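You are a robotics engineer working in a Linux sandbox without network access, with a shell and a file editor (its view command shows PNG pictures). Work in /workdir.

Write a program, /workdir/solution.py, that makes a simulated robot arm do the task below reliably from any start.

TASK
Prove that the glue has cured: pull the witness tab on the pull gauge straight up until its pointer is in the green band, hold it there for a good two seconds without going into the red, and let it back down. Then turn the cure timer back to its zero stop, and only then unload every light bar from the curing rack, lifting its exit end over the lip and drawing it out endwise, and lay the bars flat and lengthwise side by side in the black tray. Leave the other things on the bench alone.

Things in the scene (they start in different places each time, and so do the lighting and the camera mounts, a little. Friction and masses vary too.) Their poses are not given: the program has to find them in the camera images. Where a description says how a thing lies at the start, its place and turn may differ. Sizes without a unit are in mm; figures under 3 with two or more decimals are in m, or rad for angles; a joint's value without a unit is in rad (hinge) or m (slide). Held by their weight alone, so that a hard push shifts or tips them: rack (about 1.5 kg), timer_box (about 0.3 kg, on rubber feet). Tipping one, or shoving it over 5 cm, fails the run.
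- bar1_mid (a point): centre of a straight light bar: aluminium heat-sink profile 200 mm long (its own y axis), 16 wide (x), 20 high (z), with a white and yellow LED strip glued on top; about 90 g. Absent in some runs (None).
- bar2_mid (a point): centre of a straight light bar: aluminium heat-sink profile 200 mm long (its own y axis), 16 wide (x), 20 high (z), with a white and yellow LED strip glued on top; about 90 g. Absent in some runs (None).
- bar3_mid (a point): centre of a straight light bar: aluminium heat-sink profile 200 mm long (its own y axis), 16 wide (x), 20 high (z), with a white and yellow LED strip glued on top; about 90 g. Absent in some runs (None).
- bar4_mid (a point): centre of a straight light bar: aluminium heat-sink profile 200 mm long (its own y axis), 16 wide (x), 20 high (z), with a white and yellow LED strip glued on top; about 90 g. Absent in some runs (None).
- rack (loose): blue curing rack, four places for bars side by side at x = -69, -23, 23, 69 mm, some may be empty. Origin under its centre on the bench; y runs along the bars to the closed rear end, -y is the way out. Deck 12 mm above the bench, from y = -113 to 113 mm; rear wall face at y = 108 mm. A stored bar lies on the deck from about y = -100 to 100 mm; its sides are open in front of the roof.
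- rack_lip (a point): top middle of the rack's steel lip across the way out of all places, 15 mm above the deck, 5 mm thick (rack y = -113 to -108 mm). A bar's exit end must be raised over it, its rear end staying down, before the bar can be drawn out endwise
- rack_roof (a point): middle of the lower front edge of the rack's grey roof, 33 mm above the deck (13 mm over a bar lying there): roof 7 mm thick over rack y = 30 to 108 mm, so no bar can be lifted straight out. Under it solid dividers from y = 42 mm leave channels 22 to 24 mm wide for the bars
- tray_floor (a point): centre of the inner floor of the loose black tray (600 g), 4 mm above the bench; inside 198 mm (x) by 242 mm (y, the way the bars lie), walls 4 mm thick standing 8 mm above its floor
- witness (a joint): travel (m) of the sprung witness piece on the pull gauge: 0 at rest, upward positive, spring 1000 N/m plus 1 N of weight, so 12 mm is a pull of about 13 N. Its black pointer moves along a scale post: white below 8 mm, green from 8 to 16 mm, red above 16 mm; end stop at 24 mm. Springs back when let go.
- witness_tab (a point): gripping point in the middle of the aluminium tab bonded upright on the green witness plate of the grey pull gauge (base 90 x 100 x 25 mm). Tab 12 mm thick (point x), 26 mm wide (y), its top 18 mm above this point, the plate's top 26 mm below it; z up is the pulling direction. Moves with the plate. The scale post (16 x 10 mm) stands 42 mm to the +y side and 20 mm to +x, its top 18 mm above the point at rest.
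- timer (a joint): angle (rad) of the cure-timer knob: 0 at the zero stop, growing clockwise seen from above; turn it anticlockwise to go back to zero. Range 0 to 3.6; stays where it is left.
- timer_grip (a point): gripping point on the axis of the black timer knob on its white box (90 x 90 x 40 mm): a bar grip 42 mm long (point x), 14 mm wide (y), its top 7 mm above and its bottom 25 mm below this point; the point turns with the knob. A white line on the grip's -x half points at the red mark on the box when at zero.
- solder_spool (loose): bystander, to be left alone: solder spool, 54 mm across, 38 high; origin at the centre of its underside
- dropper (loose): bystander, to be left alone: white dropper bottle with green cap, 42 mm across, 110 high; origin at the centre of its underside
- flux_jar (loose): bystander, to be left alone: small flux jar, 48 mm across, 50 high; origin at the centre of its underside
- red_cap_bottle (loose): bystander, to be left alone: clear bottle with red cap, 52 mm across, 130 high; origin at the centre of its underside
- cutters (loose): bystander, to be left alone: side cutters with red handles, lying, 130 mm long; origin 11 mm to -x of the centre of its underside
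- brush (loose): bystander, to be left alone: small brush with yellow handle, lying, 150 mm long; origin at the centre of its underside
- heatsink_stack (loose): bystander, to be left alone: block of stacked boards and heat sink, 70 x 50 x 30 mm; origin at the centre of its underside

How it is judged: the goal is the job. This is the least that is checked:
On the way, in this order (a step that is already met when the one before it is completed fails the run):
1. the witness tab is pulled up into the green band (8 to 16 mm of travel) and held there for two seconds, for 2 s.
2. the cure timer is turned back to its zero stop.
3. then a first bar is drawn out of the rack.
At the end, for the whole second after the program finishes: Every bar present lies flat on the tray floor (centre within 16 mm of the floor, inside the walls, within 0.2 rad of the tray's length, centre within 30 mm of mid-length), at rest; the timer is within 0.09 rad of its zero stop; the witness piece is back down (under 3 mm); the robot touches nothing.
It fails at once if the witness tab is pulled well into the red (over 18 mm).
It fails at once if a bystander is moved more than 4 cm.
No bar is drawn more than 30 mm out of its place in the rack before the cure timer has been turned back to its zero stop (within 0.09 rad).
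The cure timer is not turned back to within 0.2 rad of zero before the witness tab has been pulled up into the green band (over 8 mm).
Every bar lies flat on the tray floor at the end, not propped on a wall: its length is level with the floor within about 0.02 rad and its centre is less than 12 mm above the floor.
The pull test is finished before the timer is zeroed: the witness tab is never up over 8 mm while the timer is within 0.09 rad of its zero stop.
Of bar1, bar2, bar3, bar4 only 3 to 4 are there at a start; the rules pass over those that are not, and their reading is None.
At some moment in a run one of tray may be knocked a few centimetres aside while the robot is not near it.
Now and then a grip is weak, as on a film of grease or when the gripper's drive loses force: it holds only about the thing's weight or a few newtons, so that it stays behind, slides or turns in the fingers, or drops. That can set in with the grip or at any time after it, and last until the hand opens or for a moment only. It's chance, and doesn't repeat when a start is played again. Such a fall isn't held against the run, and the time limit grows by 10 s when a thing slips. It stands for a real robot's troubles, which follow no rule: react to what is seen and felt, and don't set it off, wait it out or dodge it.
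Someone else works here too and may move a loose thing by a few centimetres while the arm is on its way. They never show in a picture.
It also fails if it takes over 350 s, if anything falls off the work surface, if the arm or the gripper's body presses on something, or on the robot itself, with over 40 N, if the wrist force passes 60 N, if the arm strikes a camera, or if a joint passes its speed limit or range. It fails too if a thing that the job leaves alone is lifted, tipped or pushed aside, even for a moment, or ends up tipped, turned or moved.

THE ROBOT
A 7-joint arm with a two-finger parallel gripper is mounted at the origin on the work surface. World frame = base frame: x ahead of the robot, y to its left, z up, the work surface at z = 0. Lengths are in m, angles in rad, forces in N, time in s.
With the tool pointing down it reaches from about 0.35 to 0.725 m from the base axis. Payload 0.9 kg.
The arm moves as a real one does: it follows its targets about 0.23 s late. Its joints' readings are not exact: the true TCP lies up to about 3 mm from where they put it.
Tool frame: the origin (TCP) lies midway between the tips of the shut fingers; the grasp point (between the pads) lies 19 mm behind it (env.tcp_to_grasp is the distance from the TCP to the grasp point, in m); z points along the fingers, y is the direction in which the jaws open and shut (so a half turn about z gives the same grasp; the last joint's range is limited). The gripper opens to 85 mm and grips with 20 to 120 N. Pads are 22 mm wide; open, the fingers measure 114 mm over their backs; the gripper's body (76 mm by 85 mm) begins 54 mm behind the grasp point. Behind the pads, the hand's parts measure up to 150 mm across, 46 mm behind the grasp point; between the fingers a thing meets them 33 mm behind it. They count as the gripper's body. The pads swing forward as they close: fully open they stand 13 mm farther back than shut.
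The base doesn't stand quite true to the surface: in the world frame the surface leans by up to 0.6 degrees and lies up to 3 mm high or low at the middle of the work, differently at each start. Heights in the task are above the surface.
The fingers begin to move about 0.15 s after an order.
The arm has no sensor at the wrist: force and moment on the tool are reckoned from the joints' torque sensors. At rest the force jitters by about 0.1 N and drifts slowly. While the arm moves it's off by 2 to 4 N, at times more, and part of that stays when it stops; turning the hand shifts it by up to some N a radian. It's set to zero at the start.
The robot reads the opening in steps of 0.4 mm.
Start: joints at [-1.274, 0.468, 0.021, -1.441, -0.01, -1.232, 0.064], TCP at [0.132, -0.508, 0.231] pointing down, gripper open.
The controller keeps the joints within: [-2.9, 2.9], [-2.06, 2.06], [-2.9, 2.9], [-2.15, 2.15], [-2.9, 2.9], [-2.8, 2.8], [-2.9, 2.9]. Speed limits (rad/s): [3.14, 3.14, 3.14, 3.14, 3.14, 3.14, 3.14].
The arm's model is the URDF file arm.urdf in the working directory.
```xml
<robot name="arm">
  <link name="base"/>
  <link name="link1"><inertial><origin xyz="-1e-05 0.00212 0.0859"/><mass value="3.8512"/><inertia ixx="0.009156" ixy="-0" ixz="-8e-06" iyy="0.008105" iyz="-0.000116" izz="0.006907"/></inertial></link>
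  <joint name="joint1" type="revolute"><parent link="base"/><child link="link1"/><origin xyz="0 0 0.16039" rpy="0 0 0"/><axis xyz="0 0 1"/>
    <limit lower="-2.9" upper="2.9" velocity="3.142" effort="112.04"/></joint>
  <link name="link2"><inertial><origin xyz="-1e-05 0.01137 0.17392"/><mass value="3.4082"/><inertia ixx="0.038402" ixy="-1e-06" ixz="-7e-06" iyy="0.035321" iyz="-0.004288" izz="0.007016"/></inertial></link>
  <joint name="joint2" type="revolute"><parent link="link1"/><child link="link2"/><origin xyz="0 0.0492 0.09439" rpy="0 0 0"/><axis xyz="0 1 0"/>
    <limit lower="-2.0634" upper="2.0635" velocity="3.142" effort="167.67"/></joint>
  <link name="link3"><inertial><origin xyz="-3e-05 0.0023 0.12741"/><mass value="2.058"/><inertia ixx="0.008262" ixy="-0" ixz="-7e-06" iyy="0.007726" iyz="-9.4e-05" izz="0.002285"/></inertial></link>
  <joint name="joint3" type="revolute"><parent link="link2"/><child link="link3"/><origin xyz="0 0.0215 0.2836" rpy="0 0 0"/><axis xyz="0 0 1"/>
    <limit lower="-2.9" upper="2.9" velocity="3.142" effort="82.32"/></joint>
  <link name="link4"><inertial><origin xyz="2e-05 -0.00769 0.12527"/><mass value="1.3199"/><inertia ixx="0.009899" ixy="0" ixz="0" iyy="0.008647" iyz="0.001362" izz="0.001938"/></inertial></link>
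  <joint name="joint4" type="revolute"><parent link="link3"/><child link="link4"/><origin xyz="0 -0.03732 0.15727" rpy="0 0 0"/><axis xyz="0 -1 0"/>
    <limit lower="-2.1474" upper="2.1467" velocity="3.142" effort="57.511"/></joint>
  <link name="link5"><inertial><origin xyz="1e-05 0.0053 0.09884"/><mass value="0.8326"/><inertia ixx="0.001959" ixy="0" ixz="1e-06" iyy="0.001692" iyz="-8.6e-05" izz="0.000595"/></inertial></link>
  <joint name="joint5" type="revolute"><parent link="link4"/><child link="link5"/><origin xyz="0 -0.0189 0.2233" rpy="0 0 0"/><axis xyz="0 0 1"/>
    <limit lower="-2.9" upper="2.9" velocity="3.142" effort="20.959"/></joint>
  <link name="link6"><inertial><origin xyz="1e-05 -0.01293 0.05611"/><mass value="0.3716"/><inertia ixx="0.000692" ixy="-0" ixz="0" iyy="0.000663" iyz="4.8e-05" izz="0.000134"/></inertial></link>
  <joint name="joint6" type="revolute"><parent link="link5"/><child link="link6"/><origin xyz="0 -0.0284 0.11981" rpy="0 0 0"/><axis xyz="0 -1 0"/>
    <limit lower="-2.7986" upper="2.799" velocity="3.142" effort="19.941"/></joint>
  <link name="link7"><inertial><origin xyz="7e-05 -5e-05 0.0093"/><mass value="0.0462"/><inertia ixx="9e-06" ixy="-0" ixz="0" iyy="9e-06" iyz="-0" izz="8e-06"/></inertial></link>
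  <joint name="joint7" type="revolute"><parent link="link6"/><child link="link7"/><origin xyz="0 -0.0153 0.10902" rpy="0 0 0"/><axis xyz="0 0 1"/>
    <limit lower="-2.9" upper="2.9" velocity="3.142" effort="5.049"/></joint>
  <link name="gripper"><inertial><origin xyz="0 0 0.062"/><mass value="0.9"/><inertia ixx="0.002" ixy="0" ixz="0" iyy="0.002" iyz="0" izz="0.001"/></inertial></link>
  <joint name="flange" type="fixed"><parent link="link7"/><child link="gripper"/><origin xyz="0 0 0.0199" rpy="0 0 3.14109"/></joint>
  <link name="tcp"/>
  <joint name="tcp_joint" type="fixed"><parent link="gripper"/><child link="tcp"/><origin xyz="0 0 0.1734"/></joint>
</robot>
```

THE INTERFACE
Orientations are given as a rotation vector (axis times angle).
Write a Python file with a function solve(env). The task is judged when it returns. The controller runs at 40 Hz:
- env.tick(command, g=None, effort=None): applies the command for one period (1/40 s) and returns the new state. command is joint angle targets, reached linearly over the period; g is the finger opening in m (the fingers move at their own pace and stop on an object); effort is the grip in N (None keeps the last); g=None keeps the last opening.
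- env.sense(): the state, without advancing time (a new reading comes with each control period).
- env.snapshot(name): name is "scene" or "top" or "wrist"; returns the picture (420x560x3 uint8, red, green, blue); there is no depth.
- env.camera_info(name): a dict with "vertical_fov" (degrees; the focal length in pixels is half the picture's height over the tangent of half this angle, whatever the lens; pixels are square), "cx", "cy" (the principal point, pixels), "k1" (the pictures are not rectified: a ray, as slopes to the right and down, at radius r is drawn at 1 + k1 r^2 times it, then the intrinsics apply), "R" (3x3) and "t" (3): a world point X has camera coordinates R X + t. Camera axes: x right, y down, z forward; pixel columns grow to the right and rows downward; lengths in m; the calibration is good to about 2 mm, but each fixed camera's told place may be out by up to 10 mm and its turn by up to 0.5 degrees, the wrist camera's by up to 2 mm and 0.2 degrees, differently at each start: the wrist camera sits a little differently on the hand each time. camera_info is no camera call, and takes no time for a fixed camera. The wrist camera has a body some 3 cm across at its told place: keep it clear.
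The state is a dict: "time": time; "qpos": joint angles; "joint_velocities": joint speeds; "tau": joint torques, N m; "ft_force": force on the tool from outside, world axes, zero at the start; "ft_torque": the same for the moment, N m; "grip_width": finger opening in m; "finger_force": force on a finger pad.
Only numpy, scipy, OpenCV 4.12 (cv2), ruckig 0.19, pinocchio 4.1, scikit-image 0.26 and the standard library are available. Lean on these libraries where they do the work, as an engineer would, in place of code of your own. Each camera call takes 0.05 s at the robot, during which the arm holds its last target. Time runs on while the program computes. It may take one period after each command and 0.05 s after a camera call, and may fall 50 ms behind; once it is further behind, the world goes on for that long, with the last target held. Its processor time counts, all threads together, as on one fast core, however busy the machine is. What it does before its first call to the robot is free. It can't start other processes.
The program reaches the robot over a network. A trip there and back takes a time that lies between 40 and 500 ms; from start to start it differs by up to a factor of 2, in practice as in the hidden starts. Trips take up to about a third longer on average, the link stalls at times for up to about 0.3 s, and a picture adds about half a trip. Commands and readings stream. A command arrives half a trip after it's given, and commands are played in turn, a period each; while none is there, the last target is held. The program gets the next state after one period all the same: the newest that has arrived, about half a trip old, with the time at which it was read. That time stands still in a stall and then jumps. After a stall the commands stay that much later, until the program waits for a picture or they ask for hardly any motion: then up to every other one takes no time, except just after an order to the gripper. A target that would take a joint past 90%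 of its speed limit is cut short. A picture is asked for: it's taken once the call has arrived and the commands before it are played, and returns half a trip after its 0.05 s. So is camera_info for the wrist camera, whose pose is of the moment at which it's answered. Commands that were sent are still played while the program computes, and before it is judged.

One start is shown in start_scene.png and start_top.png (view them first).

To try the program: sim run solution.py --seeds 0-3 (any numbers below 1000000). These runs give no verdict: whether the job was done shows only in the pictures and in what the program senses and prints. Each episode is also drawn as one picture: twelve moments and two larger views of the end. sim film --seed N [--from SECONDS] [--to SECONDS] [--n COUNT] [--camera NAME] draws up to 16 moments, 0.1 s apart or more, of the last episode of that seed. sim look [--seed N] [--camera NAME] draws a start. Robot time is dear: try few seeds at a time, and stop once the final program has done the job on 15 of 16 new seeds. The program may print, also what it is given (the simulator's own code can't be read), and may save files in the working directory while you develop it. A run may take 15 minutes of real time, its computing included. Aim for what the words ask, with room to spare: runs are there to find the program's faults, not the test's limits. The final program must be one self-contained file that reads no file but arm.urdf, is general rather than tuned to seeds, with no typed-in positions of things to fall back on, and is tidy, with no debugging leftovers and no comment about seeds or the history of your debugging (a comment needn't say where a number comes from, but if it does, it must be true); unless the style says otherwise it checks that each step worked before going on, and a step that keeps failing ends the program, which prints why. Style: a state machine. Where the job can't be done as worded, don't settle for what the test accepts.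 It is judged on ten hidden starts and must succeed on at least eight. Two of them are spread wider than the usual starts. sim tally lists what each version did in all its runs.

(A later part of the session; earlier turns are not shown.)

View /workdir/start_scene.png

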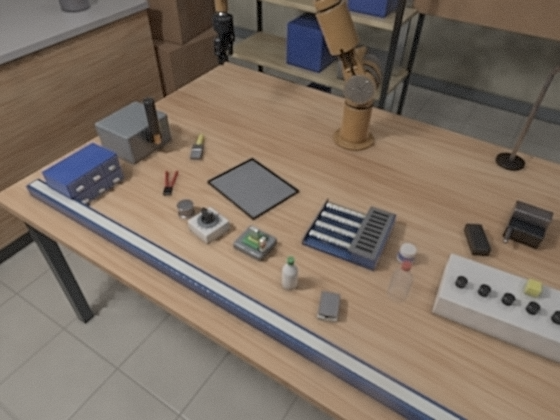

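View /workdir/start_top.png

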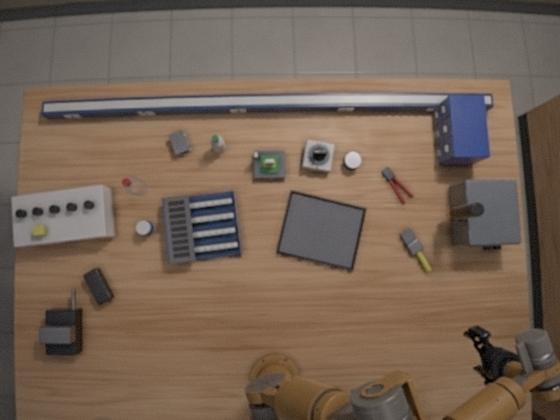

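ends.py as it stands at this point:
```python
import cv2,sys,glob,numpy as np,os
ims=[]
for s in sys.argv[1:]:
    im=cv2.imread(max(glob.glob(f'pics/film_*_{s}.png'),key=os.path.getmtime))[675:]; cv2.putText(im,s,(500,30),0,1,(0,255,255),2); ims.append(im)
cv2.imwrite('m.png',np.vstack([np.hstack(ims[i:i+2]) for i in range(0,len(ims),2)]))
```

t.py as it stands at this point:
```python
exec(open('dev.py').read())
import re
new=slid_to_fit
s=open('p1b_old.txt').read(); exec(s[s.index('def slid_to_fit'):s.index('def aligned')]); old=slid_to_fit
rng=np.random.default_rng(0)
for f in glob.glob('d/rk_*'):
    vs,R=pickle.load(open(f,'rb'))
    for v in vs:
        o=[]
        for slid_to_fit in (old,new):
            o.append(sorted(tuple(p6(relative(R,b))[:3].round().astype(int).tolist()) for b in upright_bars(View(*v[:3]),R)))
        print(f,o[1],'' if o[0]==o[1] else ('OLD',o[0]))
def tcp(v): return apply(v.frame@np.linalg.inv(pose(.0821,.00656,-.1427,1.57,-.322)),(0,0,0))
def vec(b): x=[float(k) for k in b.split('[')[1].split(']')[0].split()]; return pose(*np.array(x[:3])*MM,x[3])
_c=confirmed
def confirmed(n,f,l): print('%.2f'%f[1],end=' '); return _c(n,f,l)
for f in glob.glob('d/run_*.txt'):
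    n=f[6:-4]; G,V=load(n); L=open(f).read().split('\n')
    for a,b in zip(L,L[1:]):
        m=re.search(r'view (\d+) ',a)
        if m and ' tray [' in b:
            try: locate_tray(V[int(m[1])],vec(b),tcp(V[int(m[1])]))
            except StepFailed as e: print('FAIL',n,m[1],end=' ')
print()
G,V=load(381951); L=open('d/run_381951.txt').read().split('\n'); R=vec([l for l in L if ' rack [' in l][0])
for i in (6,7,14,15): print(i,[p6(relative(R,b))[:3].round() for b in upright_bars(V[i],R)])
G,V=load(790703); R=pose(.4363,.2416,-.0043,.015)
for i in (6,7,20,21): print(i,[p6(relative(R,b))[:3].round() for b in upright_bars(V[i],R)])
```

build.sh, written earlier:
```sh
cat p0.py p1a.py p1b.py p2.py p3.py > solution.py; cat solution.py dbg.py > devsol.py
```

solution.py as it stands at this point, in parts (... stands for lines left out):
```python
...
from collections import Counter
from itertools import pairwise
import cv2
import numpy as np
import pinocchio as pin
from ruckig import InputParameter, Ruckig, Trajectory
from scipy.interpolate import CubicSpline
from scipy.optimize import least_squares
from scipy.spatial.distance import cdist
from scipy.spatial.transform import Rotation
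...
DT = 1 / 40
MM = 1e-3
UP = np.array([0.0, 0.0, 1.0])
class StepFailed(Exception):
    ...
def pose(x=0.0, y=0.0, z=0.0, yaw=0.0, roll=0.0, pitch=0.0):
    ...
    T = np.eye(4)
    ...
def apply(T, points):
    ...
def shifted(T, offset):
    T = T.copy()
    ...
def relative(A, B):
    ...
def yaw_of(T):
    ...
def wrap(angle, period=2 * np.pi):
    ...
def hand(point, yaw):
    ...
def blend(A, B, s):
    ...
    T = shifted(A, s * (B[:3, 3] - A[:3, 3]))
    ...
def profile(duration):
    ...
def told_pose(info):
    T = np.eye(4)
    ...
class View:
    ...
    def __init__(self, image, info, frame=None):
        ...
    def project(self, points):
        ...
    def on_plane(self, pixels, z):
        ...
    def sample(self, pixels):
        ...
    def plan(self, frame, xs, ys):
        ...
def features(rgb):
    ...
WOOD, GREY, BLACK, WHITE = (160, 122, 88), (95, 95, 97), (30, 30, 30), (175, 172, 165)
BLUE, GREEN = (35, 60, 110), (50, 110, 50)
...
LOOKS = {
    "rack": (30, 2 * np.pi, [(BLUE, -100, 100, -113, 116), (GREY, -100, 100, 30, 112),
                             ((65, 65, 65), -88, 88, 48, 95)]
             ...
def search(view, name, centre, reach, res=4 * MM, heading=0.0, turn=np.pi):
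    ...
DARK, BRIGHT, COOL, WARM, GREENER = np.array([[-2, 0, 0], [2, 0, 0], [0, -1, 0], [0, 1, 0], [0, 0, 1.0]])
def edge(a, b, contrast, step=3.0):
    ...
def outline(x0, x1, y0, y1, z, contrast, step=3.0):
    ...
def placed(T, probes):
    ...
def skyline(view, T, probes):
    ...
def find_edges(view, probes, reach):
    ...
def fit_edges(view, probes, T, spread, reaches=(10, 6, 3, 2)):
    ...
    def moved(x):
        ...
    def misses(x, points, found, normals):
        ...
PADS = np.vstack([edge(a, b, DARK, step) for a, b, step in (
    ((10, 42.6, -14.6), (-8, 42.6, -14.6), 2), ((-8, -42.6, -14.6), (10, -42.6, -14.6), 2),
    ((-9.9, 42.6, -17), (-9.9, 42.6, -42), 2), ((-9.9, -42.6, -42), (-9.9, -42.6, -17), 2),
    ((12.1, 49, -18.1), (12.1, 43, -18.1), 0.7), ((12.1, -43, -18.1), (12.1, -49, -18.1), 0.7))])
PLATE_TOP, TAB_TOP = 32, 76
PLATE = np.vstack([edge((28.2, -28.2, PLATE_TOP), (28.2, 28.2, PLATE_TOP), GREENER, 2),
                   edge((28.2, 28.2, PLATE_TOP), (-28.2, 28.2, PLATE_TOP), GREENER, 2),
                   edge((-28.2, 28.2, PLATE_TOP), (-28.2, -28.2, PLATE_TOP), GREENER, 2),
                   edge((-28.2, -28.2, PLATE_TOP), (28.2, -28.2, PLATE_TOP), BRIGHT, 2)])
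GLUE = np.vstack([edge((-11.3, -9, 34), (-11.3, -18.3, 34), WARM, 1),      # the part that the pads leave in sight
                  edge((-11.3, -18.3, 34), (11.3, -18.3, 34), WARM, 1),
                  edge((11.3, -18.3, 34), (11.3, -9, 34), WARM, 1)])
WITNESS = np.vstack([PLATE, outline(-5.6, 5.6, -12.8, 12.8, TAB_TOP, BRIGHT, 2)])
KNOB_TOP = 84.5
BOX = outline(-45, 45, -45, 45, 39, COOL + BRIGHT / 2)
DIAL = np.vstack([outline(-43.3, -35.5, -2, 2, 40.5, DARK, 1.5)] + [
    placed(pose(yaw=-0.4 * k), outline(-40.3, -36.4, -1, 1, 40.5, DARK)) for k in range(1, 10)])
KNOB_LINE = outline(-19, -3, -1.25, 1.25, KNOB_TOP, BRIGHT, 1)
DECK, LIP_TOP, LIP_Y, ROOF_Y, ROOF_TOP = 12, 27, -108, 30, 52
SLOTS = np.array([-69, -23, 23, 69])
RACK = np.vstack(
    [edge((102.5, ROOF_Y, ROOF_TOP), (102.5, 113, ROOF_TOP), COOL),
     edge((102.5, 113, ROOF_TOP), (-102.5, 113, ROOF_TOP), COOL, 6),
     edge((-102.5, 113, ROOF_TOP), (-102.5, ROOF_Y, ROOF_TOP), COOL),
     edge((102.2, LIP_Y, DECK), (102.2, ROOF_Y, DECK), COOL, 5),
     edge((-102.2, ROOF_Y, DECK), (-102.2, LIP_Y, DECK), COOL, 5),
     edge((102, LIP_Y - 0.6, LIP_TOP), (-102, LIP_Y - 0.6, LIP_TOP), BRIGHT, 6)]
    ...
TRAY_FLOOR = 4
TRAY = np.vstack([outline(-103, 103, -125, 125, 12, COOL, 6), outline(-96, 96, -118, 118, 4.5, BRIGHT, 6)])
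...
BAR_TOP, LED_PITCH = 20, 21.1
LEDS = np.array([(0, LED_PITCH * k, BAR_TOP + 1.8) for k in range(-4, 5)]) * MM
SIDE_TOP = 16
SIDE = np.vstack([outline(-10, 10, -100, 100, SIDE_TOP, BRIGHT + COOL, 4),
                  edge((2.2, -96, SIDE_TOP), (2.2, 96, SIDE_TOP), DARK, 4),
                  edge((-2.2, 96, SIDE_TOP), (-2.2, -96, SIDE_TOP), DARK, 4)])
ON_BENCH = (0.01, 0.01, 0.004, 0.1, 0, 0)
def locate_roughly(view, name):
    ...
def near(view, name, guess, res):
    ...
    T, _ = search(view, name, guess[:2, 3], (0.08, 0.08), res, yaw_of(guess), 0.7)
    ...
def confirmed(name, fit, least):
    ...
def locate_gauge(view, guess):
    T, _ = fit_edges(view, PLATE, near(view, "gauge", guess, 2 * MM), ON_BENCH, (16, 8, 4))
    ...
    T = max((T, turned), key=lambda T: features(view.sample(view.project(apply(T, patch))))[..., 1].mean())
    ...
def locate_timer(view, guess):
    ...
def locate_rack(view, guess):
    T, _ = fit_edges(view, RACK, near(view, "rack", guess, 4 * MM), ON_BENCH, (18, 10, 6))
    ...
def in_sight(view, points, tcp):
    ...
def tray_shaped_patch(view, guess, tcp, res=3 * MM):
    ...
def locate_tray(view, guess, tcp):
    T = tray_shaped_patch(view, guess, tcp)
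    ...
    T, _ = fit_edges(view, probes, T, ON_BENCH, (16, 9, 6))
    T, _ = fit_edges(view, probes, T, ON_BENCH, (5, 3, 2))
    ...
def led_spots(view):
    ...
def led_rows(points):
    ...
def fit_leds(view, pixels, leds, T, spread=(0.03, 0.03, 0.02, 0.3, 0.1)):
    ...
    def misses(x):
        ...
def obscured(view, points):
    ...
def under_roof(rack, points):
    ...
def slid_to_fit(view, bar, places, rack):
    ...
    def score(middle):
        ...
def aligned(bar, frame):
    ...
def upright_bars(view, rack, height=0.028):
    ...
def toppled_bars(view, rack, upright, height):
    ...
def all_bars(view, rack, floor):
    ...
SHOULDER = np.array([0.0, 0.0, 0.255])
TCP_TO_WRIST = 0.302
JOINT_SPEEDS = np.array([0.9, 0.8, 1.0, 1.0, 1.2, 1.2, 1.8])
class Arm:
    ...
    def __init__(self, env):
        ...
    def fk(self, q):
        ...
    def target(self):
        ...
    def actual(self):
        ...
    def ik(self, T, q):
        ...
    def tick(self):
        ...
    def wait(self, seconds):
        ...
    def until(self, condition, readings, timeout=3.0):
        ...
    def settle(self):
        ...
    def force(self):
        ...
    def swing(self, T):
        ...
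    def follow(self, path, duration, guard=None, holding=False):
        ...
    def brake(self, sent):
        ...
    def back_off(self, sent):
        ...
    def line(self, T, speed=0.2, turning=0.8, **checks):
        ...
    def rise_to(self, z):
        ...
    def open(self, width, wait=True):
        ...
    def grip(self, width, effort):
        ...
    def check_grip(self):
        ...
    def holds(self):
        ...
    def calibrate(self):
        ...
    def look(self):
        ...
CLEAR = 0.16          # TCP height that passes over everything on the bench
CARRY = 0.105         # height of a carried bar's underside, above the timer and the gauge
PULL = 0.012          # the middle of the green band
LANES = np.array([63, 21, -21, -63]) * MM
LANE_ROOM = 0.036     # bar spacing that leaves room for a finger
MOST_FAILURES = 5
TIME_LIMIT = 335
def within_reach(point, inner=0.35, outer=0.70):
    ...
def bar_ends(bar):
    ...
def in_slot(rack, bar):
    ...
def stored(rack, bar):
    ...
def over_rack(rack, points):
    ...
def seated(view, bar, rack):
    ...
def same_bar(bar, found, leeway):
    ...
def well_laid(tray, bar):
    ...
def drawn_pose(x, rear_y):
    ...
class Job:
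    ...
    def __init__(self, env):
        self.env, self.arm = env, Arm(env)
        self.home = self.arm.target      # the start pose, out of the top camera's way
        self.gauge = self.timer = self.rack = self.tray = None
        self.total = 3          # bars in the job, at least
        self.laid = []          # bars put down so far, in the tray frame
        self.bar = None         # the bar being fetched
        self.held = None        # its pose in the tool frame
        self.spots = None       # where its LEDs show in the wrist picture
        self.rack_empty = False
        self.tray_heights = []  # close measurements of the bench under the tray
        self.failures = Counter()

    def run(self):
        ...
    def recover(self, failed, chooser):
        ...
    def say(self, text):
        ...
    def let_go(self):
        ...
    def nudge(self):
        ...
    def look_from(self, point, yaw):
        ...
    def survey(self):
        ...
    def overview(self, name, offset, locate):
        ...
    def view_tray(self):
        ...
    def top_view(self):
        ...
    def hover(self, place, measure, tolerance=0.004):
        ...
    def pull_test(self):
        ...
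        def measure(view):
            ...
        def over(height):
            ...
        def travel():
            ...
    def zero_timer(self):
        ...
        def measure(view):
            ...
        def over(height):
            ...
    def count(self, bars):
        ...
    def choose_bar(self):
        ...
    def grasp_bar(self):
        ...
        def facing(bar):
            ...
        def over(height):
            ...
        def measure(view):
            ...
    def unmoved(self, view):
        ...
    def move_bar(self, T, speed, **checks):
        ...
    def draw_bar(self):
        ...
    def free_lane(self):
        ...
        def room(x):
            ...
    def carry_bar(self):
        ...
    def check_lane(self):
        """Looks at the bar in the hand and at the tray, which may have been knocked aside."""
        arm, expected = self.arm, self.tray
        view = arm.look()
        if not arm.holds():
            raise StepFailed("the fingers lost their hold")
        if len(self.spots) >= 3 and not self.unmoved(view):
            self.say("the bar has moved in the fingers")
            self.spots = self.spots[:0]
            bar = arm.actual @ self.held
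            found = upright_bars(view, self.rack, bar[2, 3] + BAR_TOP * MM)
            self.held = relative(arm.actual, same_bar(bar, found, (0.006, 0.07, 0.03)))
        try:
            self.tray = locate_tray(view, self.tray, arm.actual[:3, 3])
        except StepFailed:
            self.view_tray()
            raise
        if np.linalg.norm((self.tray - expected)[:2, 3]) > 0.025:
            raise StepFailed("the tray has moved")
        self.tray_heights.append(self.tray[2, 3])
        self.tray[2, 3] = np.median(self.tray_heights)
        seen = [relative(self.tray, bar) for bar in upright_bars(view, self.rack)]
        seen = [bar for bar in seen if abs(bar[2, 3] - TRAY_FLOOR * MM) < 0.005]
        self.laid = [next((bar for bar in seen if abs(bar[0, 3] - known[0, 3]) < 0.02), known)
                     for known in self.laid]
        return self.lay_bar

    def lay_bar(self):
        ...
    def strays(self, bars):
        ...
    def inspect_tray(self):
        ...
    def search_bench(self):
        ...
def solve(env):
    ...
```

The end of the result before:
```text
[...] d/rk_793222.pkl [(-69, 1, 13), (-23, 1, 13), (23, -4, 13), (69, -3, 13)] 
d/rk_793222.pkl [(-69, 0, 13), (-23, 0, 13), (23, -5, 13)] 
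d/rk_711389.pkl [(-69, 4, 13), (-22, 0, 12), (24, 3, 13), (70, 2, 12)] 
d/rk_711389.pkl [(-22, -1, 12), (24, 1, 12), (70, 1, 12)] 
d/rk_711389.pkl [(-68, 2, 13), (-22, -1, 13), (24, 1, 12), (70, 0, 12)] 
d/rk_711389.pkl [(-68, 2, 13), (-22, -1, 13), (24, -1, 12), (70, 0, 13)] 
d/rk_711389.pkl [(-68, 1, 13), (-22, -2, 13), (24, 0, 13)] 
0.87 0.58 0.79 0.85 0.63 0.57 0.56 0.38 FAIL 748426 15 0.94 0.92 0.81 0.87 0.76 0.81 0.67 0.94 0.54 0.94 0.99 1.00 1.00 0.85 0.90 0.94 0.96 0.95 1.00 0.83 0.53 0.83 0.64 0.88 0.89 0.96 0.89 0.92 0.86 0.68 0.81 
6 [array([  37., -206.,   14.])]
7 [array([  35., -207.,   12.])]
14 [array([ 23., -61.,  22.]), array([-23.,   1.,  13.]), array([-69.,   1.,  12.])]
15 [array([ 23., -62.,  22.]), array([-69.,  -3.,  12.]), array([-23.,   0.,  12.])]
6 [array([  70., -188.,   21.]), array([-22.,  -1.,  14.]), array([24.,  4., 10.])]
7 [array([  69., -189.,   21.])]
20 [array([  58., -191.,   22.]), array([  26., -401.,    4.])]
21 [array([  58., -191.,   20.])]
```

```bash
cd /workdir; python - <<'E'
s=open('p3.py').read()
a=s.index('        try:\n            self.tray = locate_tray'); b=s.index('        self.tray_heights.append')
s=s[:a]+'''        try:
            self.tray = locate_tray(view, self.tray, arm.actual[:3, 3])
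            as_expected = np.linalg.norm((self.tray - expected)[:2, 3]) < 0.025
        except StepFailed:
            as_expected = False
        if not as_expected:
            self.say("the tray is not seen where it was; looking from higher up")
            view = self.view_tray()
            self.move_bar(self.tray @ pose(self.free_lane(), 0, CARRY), 0.2, guard=20)
'''+s[b:]
s=s.replace("# close measurements of the bench under the tray","# measured heights of the bench under the tray")
open('p3.py','w').write(s)
E
sh build.sh; awk 'length>120' solution.py; sim run solution.py --seeds 3000-3007 | grep -v drawn;  python ends.py $(seq 3000 3007)
```

View /workdir/m.png

```text
seed 3000: ran (116.13 s, 2.32 s of it while the program computed)
  peaks (forces smoothed over 0.04 s; joint_speed as a share of its limit): {'wrist_N': 15.34, 'joint_speed': 0.53}; upsets: ['tray was moved 17 mm at 3.1 s']
  printed:
      17.8 s  witness held at 11.6 mm, 16.2 N
      27.0 s  turning the timer back from 1.72 rad
      32.4 s  timer at 0.006 rad
      52.1 s  bar 1 of 4 is put down
      70.8 s  bar 2 of 4 is put down
      90.0 s  bar 3 of 4 is put down
     109.2 s  bar 4 of 4 is put down
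     114.6 s  4 of 4 bars lie well in the tray
     114.6 s  job done
seed 3001: ran (127.37 s, 2.35 s of it while the program computed)
  peaks (forces smoothed over 0.04 s; joint_speed as a share of its limit): {'wrist_N': 16.2, 'joint_speed': 0.53}; upsets: ['tray knocked at 47.1 s']
  printed:
      17.4 s  witness held at 10.9 mm, 17.4 N
      26.6 s  turning the timer back from 2.15 rad
      32.7 s  timer at 0.000 rad
      48.7 s  the tray is not seen where it was; looking from higher up
      55.3 s  bar 1 of 4 is put down
      63.5 s  grasp_bar failed: the grip is weak, 14 N
      82.0 s  bar 2 of 4 is put down
     101.2 s  bar 3 of 4 is put down
     120.5 s  bar 4 of 4 is put down
     125.8 s  4 of 4 bars lie well in the tray
     125.8 s  job done
seed 3002: ran (123.82 s, 2.52 s of it while the program computed)
  peaks (forces smoothed over 0.04 s; joint_speed as a share of its limit): {'wrist_N': 15.71, 'joint_speed': 0.53}; upsets: ['tray knocked at 35.6 s']
  printed:
      18.2 s  witness held at 12.4 mm, 22.5 N
      27.6 s  turning the timer back from 1.93 rad
      33.4 s  timer at -0.002 rad
      50.4 s  the tray is not seen where it was; looking from higher up
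      56.0 s  bar 1 of 4 is put down
      75.9 s  bar 2 of 4 is put down
      96.5 s  bar 3 of 4 is put down
     116.6 s  bar 4 of 4 is put down
     122.3 s  4 of 4 bars lie well in the tray
     122.3 s  job done
seed 3003: ran (99.86 s, 2.27 s of it while the program computed)
  peaks (forces smoothed over 0.04 s; joint_speed as a share of its limit): {'wrist_N': 15.39, 'joint_speed': 0.54}; upsets: ['tray knocked at 11.5 s']
  printed:
      17.8 s  witness held at 11.5 mm, 18.3 N
      27.4 s  turning the timer back from 2.60 rad
      34.2 s  timer at 0.003 rad
      49.6 s  the tray is not seen where it was; looking from higher up
      56.2 s  bar 1 of 3 is put down
      74.5 s  bar 2 of 3 is put down
      93.2 s  bar 3 of 3 is put down
      98.2 s  3 of 3 bars lie well in the tray
      98.2 s  job done
seed 3004: ran (106.32 s, 2.43 s of it while the program computed)
  peaks (forces smoothed over 0.04 s; joint_speed as a share of its limit): {'wrist_N': 16.04, 'joint_speed': 0.54}; upsets: ['tray knocked at 9.8 s']
  printed:
      18.4 s  witness held at 12.3 mm, 20.8 N
      28.7 s  turning the timer back from 2.57 rad
      35.6 s  timer at -0.002 rad
      52.7 s  the tray is not seen where it was; looking from higher up
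      58.5 s  bar 1 of 3 is put down
      78.9 s  bar 2 of 3 is put down
      99.1 s  bar 3 of 3 is put down
     104.7 s  3 of 3 bars lie well in the tray
     104.7 s  job done
seed 3005: ran (103.74 s, 1.86 s of it while the program computed)
  peaks (forces smoothed over 0.04 s; joint_speed as a share of its limit): {'wrist_N': 30.68, 'joint_speed': 0.54}; upsets: ['tray was moved 35 mm at 26.1 s', 'tray knocked at 32.7 s']
  printed:
      17.8 s  witness held at 11.0 mm, 16.7 N
      27.4 s  turning the timer back from 2.06 rad
      33.6 s  timer at -0.006 rad
      50.8 s  the tray is not seen where it was; looking from higher up
      58.4 s  bar 1 of 3 is put down
      77.9 s  bar 2 of 3 is put down
      97.2 s  bar 3 of 3 is put down
     102.2 s  3 of 3 bars lie well in the tray
     102.2 s  job done
seed 3006: ran (131.41 s, 2.23 s of it while the program computed)
  peaks (forces smoothed over 0.04 s; joint_speed as a share of its limit): {'wrist_N': 19.22, 'joint_speed': 0.53}; upsets: ['tray knocked at 23.3 s', 'tray was moved 27 mm at 29.4 s']
  printed:
      21.2 s  witness held at 12.1 mm, 18.0 N
      31.2 s  turning the timer back from 1.92 rad
      37.0 s  timer at -0.001 rad
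      46.6 s  draw_bar failed: the bar's end did not come up with the hand
      63.2 s  the tray is not seen where it was; looking from higher up
      68.8 s  bar 1 of 4 is put down
      87.4 s  bar 2 of 4 is put down
     106.3 s  bar 3 of 4 is put down
     125.2 s  bar 4 of 4 is put down
     129.8 s  4 of 4 bars lie well in the tray
     129.8 s  job done
seed 3007: ran (109.79 s, 1.98 s of it while the program computed)
  peaks (forces smoothed over 0.04 s; joint_speed as a share of its limit): {'wrist_N': 15.34, 'joint_speed': 0.53}; upsets: ['tray was moved 22 mm at 6.8 s', 'tray knocked at 54.7 s']
  printed:
      18.8 s  witness held at 11.7 mm, 19.0 N
      28.6 s  turning the timer back from 1.65 rad
      34.2 s  timer at 0.005 rad
      51.9 s  the tray is not seen where it was; looking from higher up
      60.4 s  bar 1 of 3 is put down
      81.3 s  bar 2 of 3 is put down
     102.5 s  bar 3 of 3 is put down
     108.3 s  3 of 3 bars lie well in the tray
     108.3 s  job done
8 run
```

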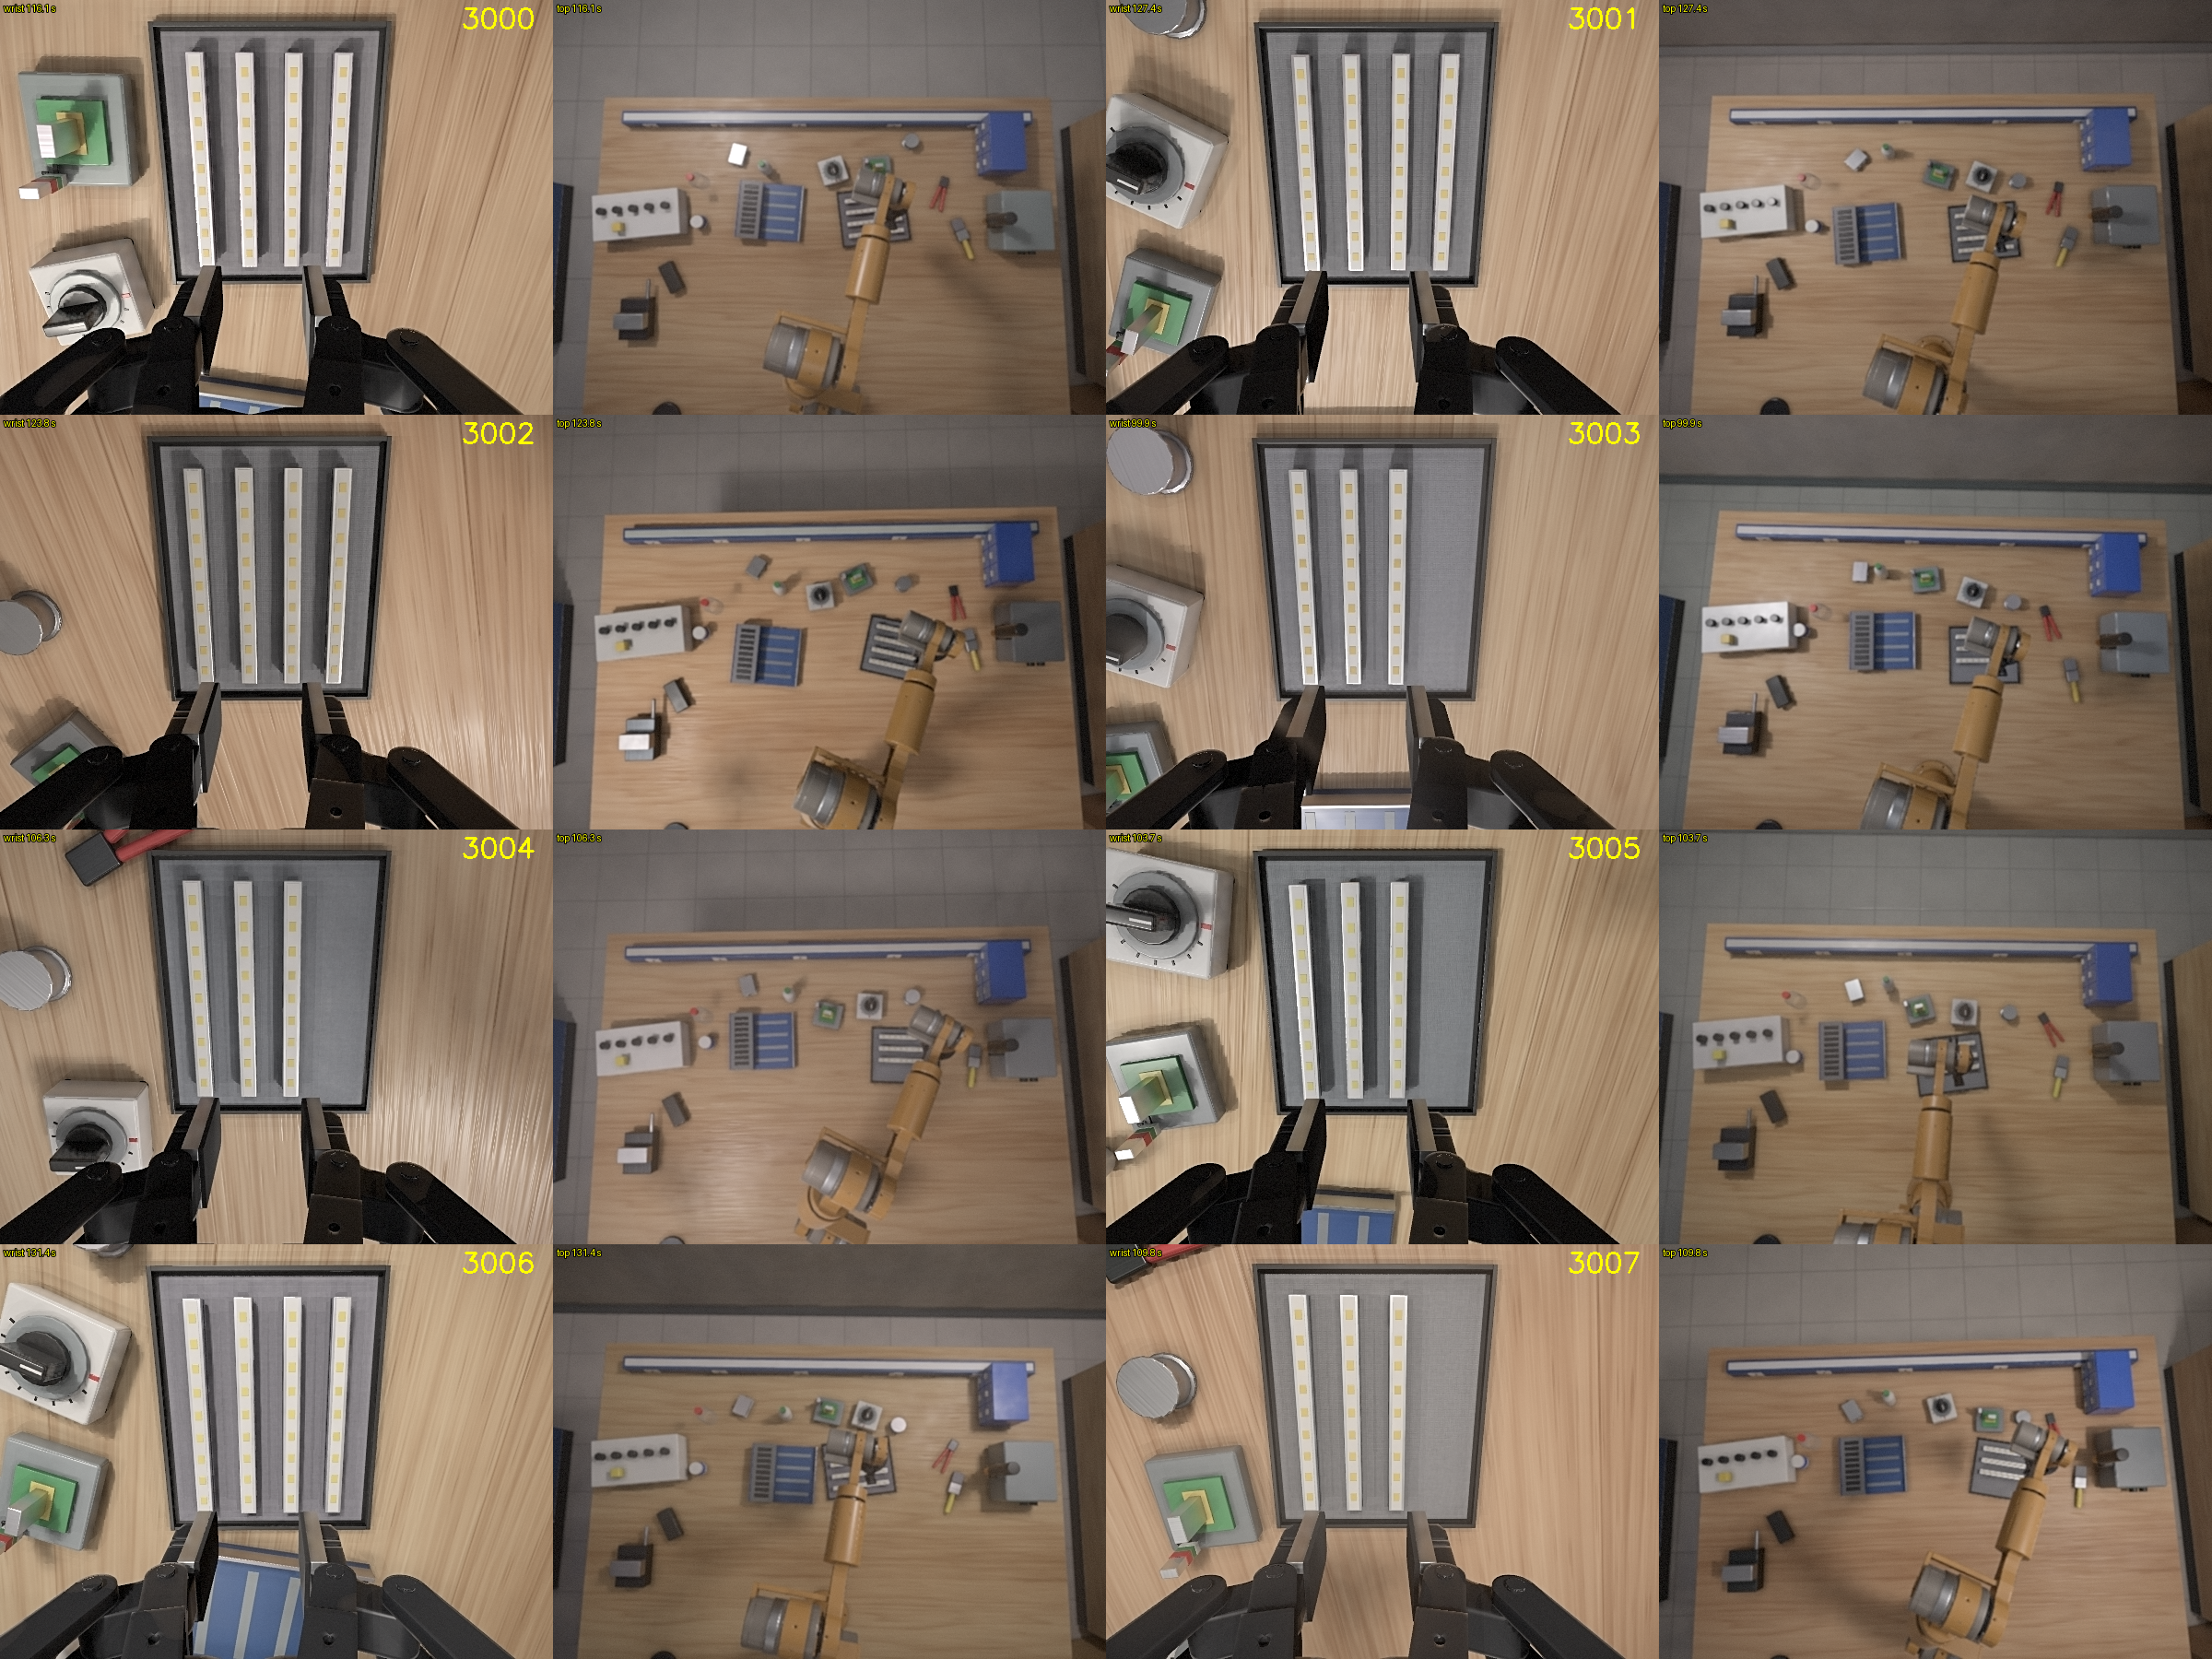

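```bash
cd /workdir; sim run devsol.py --seeds 3005 | tee o.txt | head -3; r=$(grep -o 'run_[0-9]*' o.txt); grep -E 'tray|SAY|rack \[' d/$r.txt; cat > t.py <<E
exec(open('dev.py').read())
G,V=load('${r#run_}')
F=np.array([s['ft_force'] for s in G['states']]); t=np.array([s['time'] for s in G['states']]); n=np.linalg.norm(F,axis=1)
for k in range(0,int(t[-1]),1):
    m=(t>=k)&(t<k+1)
    if m.any() and n[m].max()>8: i=np.flatnonzero(m)[n[m].argmax()]; print(k,F[i],arm.fk(G['states'][i]['qpos'])[:3,3]*1e3,arm.fk(G['states'][i]['cmd'])[:3,3]*1e3)
E
python t.py
```

```text
seed 3005: ran (101.87 s, 1.75 s of it while the program computed)
  peaks (forces smoothed over 0.04 s; joint_speed as a share of its limit): {'wrist_N': 16.97, 'joint_speed': 0.54}; upsets: ['tray was moved 35 mm at 26.3 s', 'tray knocked at 33.2 s']
  printed:
  18.0 SAY witness held at 10.7 mm, 16.5 N
  27.5 SAY turning the timer back from 2.06 rad
  34.1 SAY timer at -0.009 rad
  37.1   rack [500.466 274.451   2.627   0.043   0.      0.   ] 0.68
  51.2   tray [455.594 -71.804   0.97    0.124   0.      0.   ] 0.84
  51.2 SAY the tray is not seen where it was; looking from higher up
  53.0   tray [455.094 -70.221  -0.23    0.127   0.      0.   ] 0.89
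  56.8 SAY bar 1 of 3 is put down
  59.8   rack [500.438 274.192   2.846   0.044   0.      0.   ] 0.82
  73.4   tray [454.612 -71.68    1.121   0.126   0.      0.   ] 0.83
  76.1 SAY bar 2 of 3 is put down
  79.0   rack [500.384 274.791   2.493   0.044   0.      0.   ] 0.7
  92.5   tray [455.173 -72.054   1.113   0.124   0.      0.   ] 0.84
  95.3 SAY bar 3 of 3 is put down
  98.2   rack [500.502 274.265   2.757   0.044   0.      0.   ] 0.8
 100.4   tray [454.82  -70.747  -0.405   0.125   0.      0.   ] 0.94
 100.4 SAY 3 of 3 bars lie well in the tray
 100.4 SAY job done
9 [ 9.294  0.487 -4.121] [652.44   41.091  49.227] [652.373  41.061  58.917]
10 [ 13.591  -1.199 -11.022] [652.442  41.077  57.961] [652.373  41.061  63.964]
11 [ 14.268  -1.096 -11.198] [652.427  41.093  58.007] [652.373  41.061  63.964]
12 [ 14.296  -1.174 -11.184] [652.435  41.097  58.015] [652.373  41.061  63.964]
13 [ 14.325  -0.883 -11.143] [652.438  41.088  58.022] [652.373  41.061  63.964]
14 [ 14.385  -0.862 -11.107] [652.45   41.082  58.026] [652.373  41.061  63.964]
15 [ 14.462  -0.968 -11.041] [652.423  41.108  58.009] [652.373  41.061  63.964]
16 [ 14.543  -0.886 -11.145] [652.422  41.094  58.008] [652.373  41.061  63.964]
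17 [ 14.352  -0.879 -11.263] [652.435  41.093  58.012] [652.373  41.061  63.964]
18 [ 14.23   -0.734 -11.142] [652.439  41.079  58.008] [652.373  41.061  63.598]
19 [  7.564   1.251 -10.271] [652.52   41.097  56.227] [652.373  41.061  51.625]
63 [-2.874 -0.858 14.349] [524.154 271.276  20.001] [524.097 271.24   19.846]
82 [0.64  0.582 8.199] [478.393 269.853  19.669] [478.127 269.803  19.493]
```

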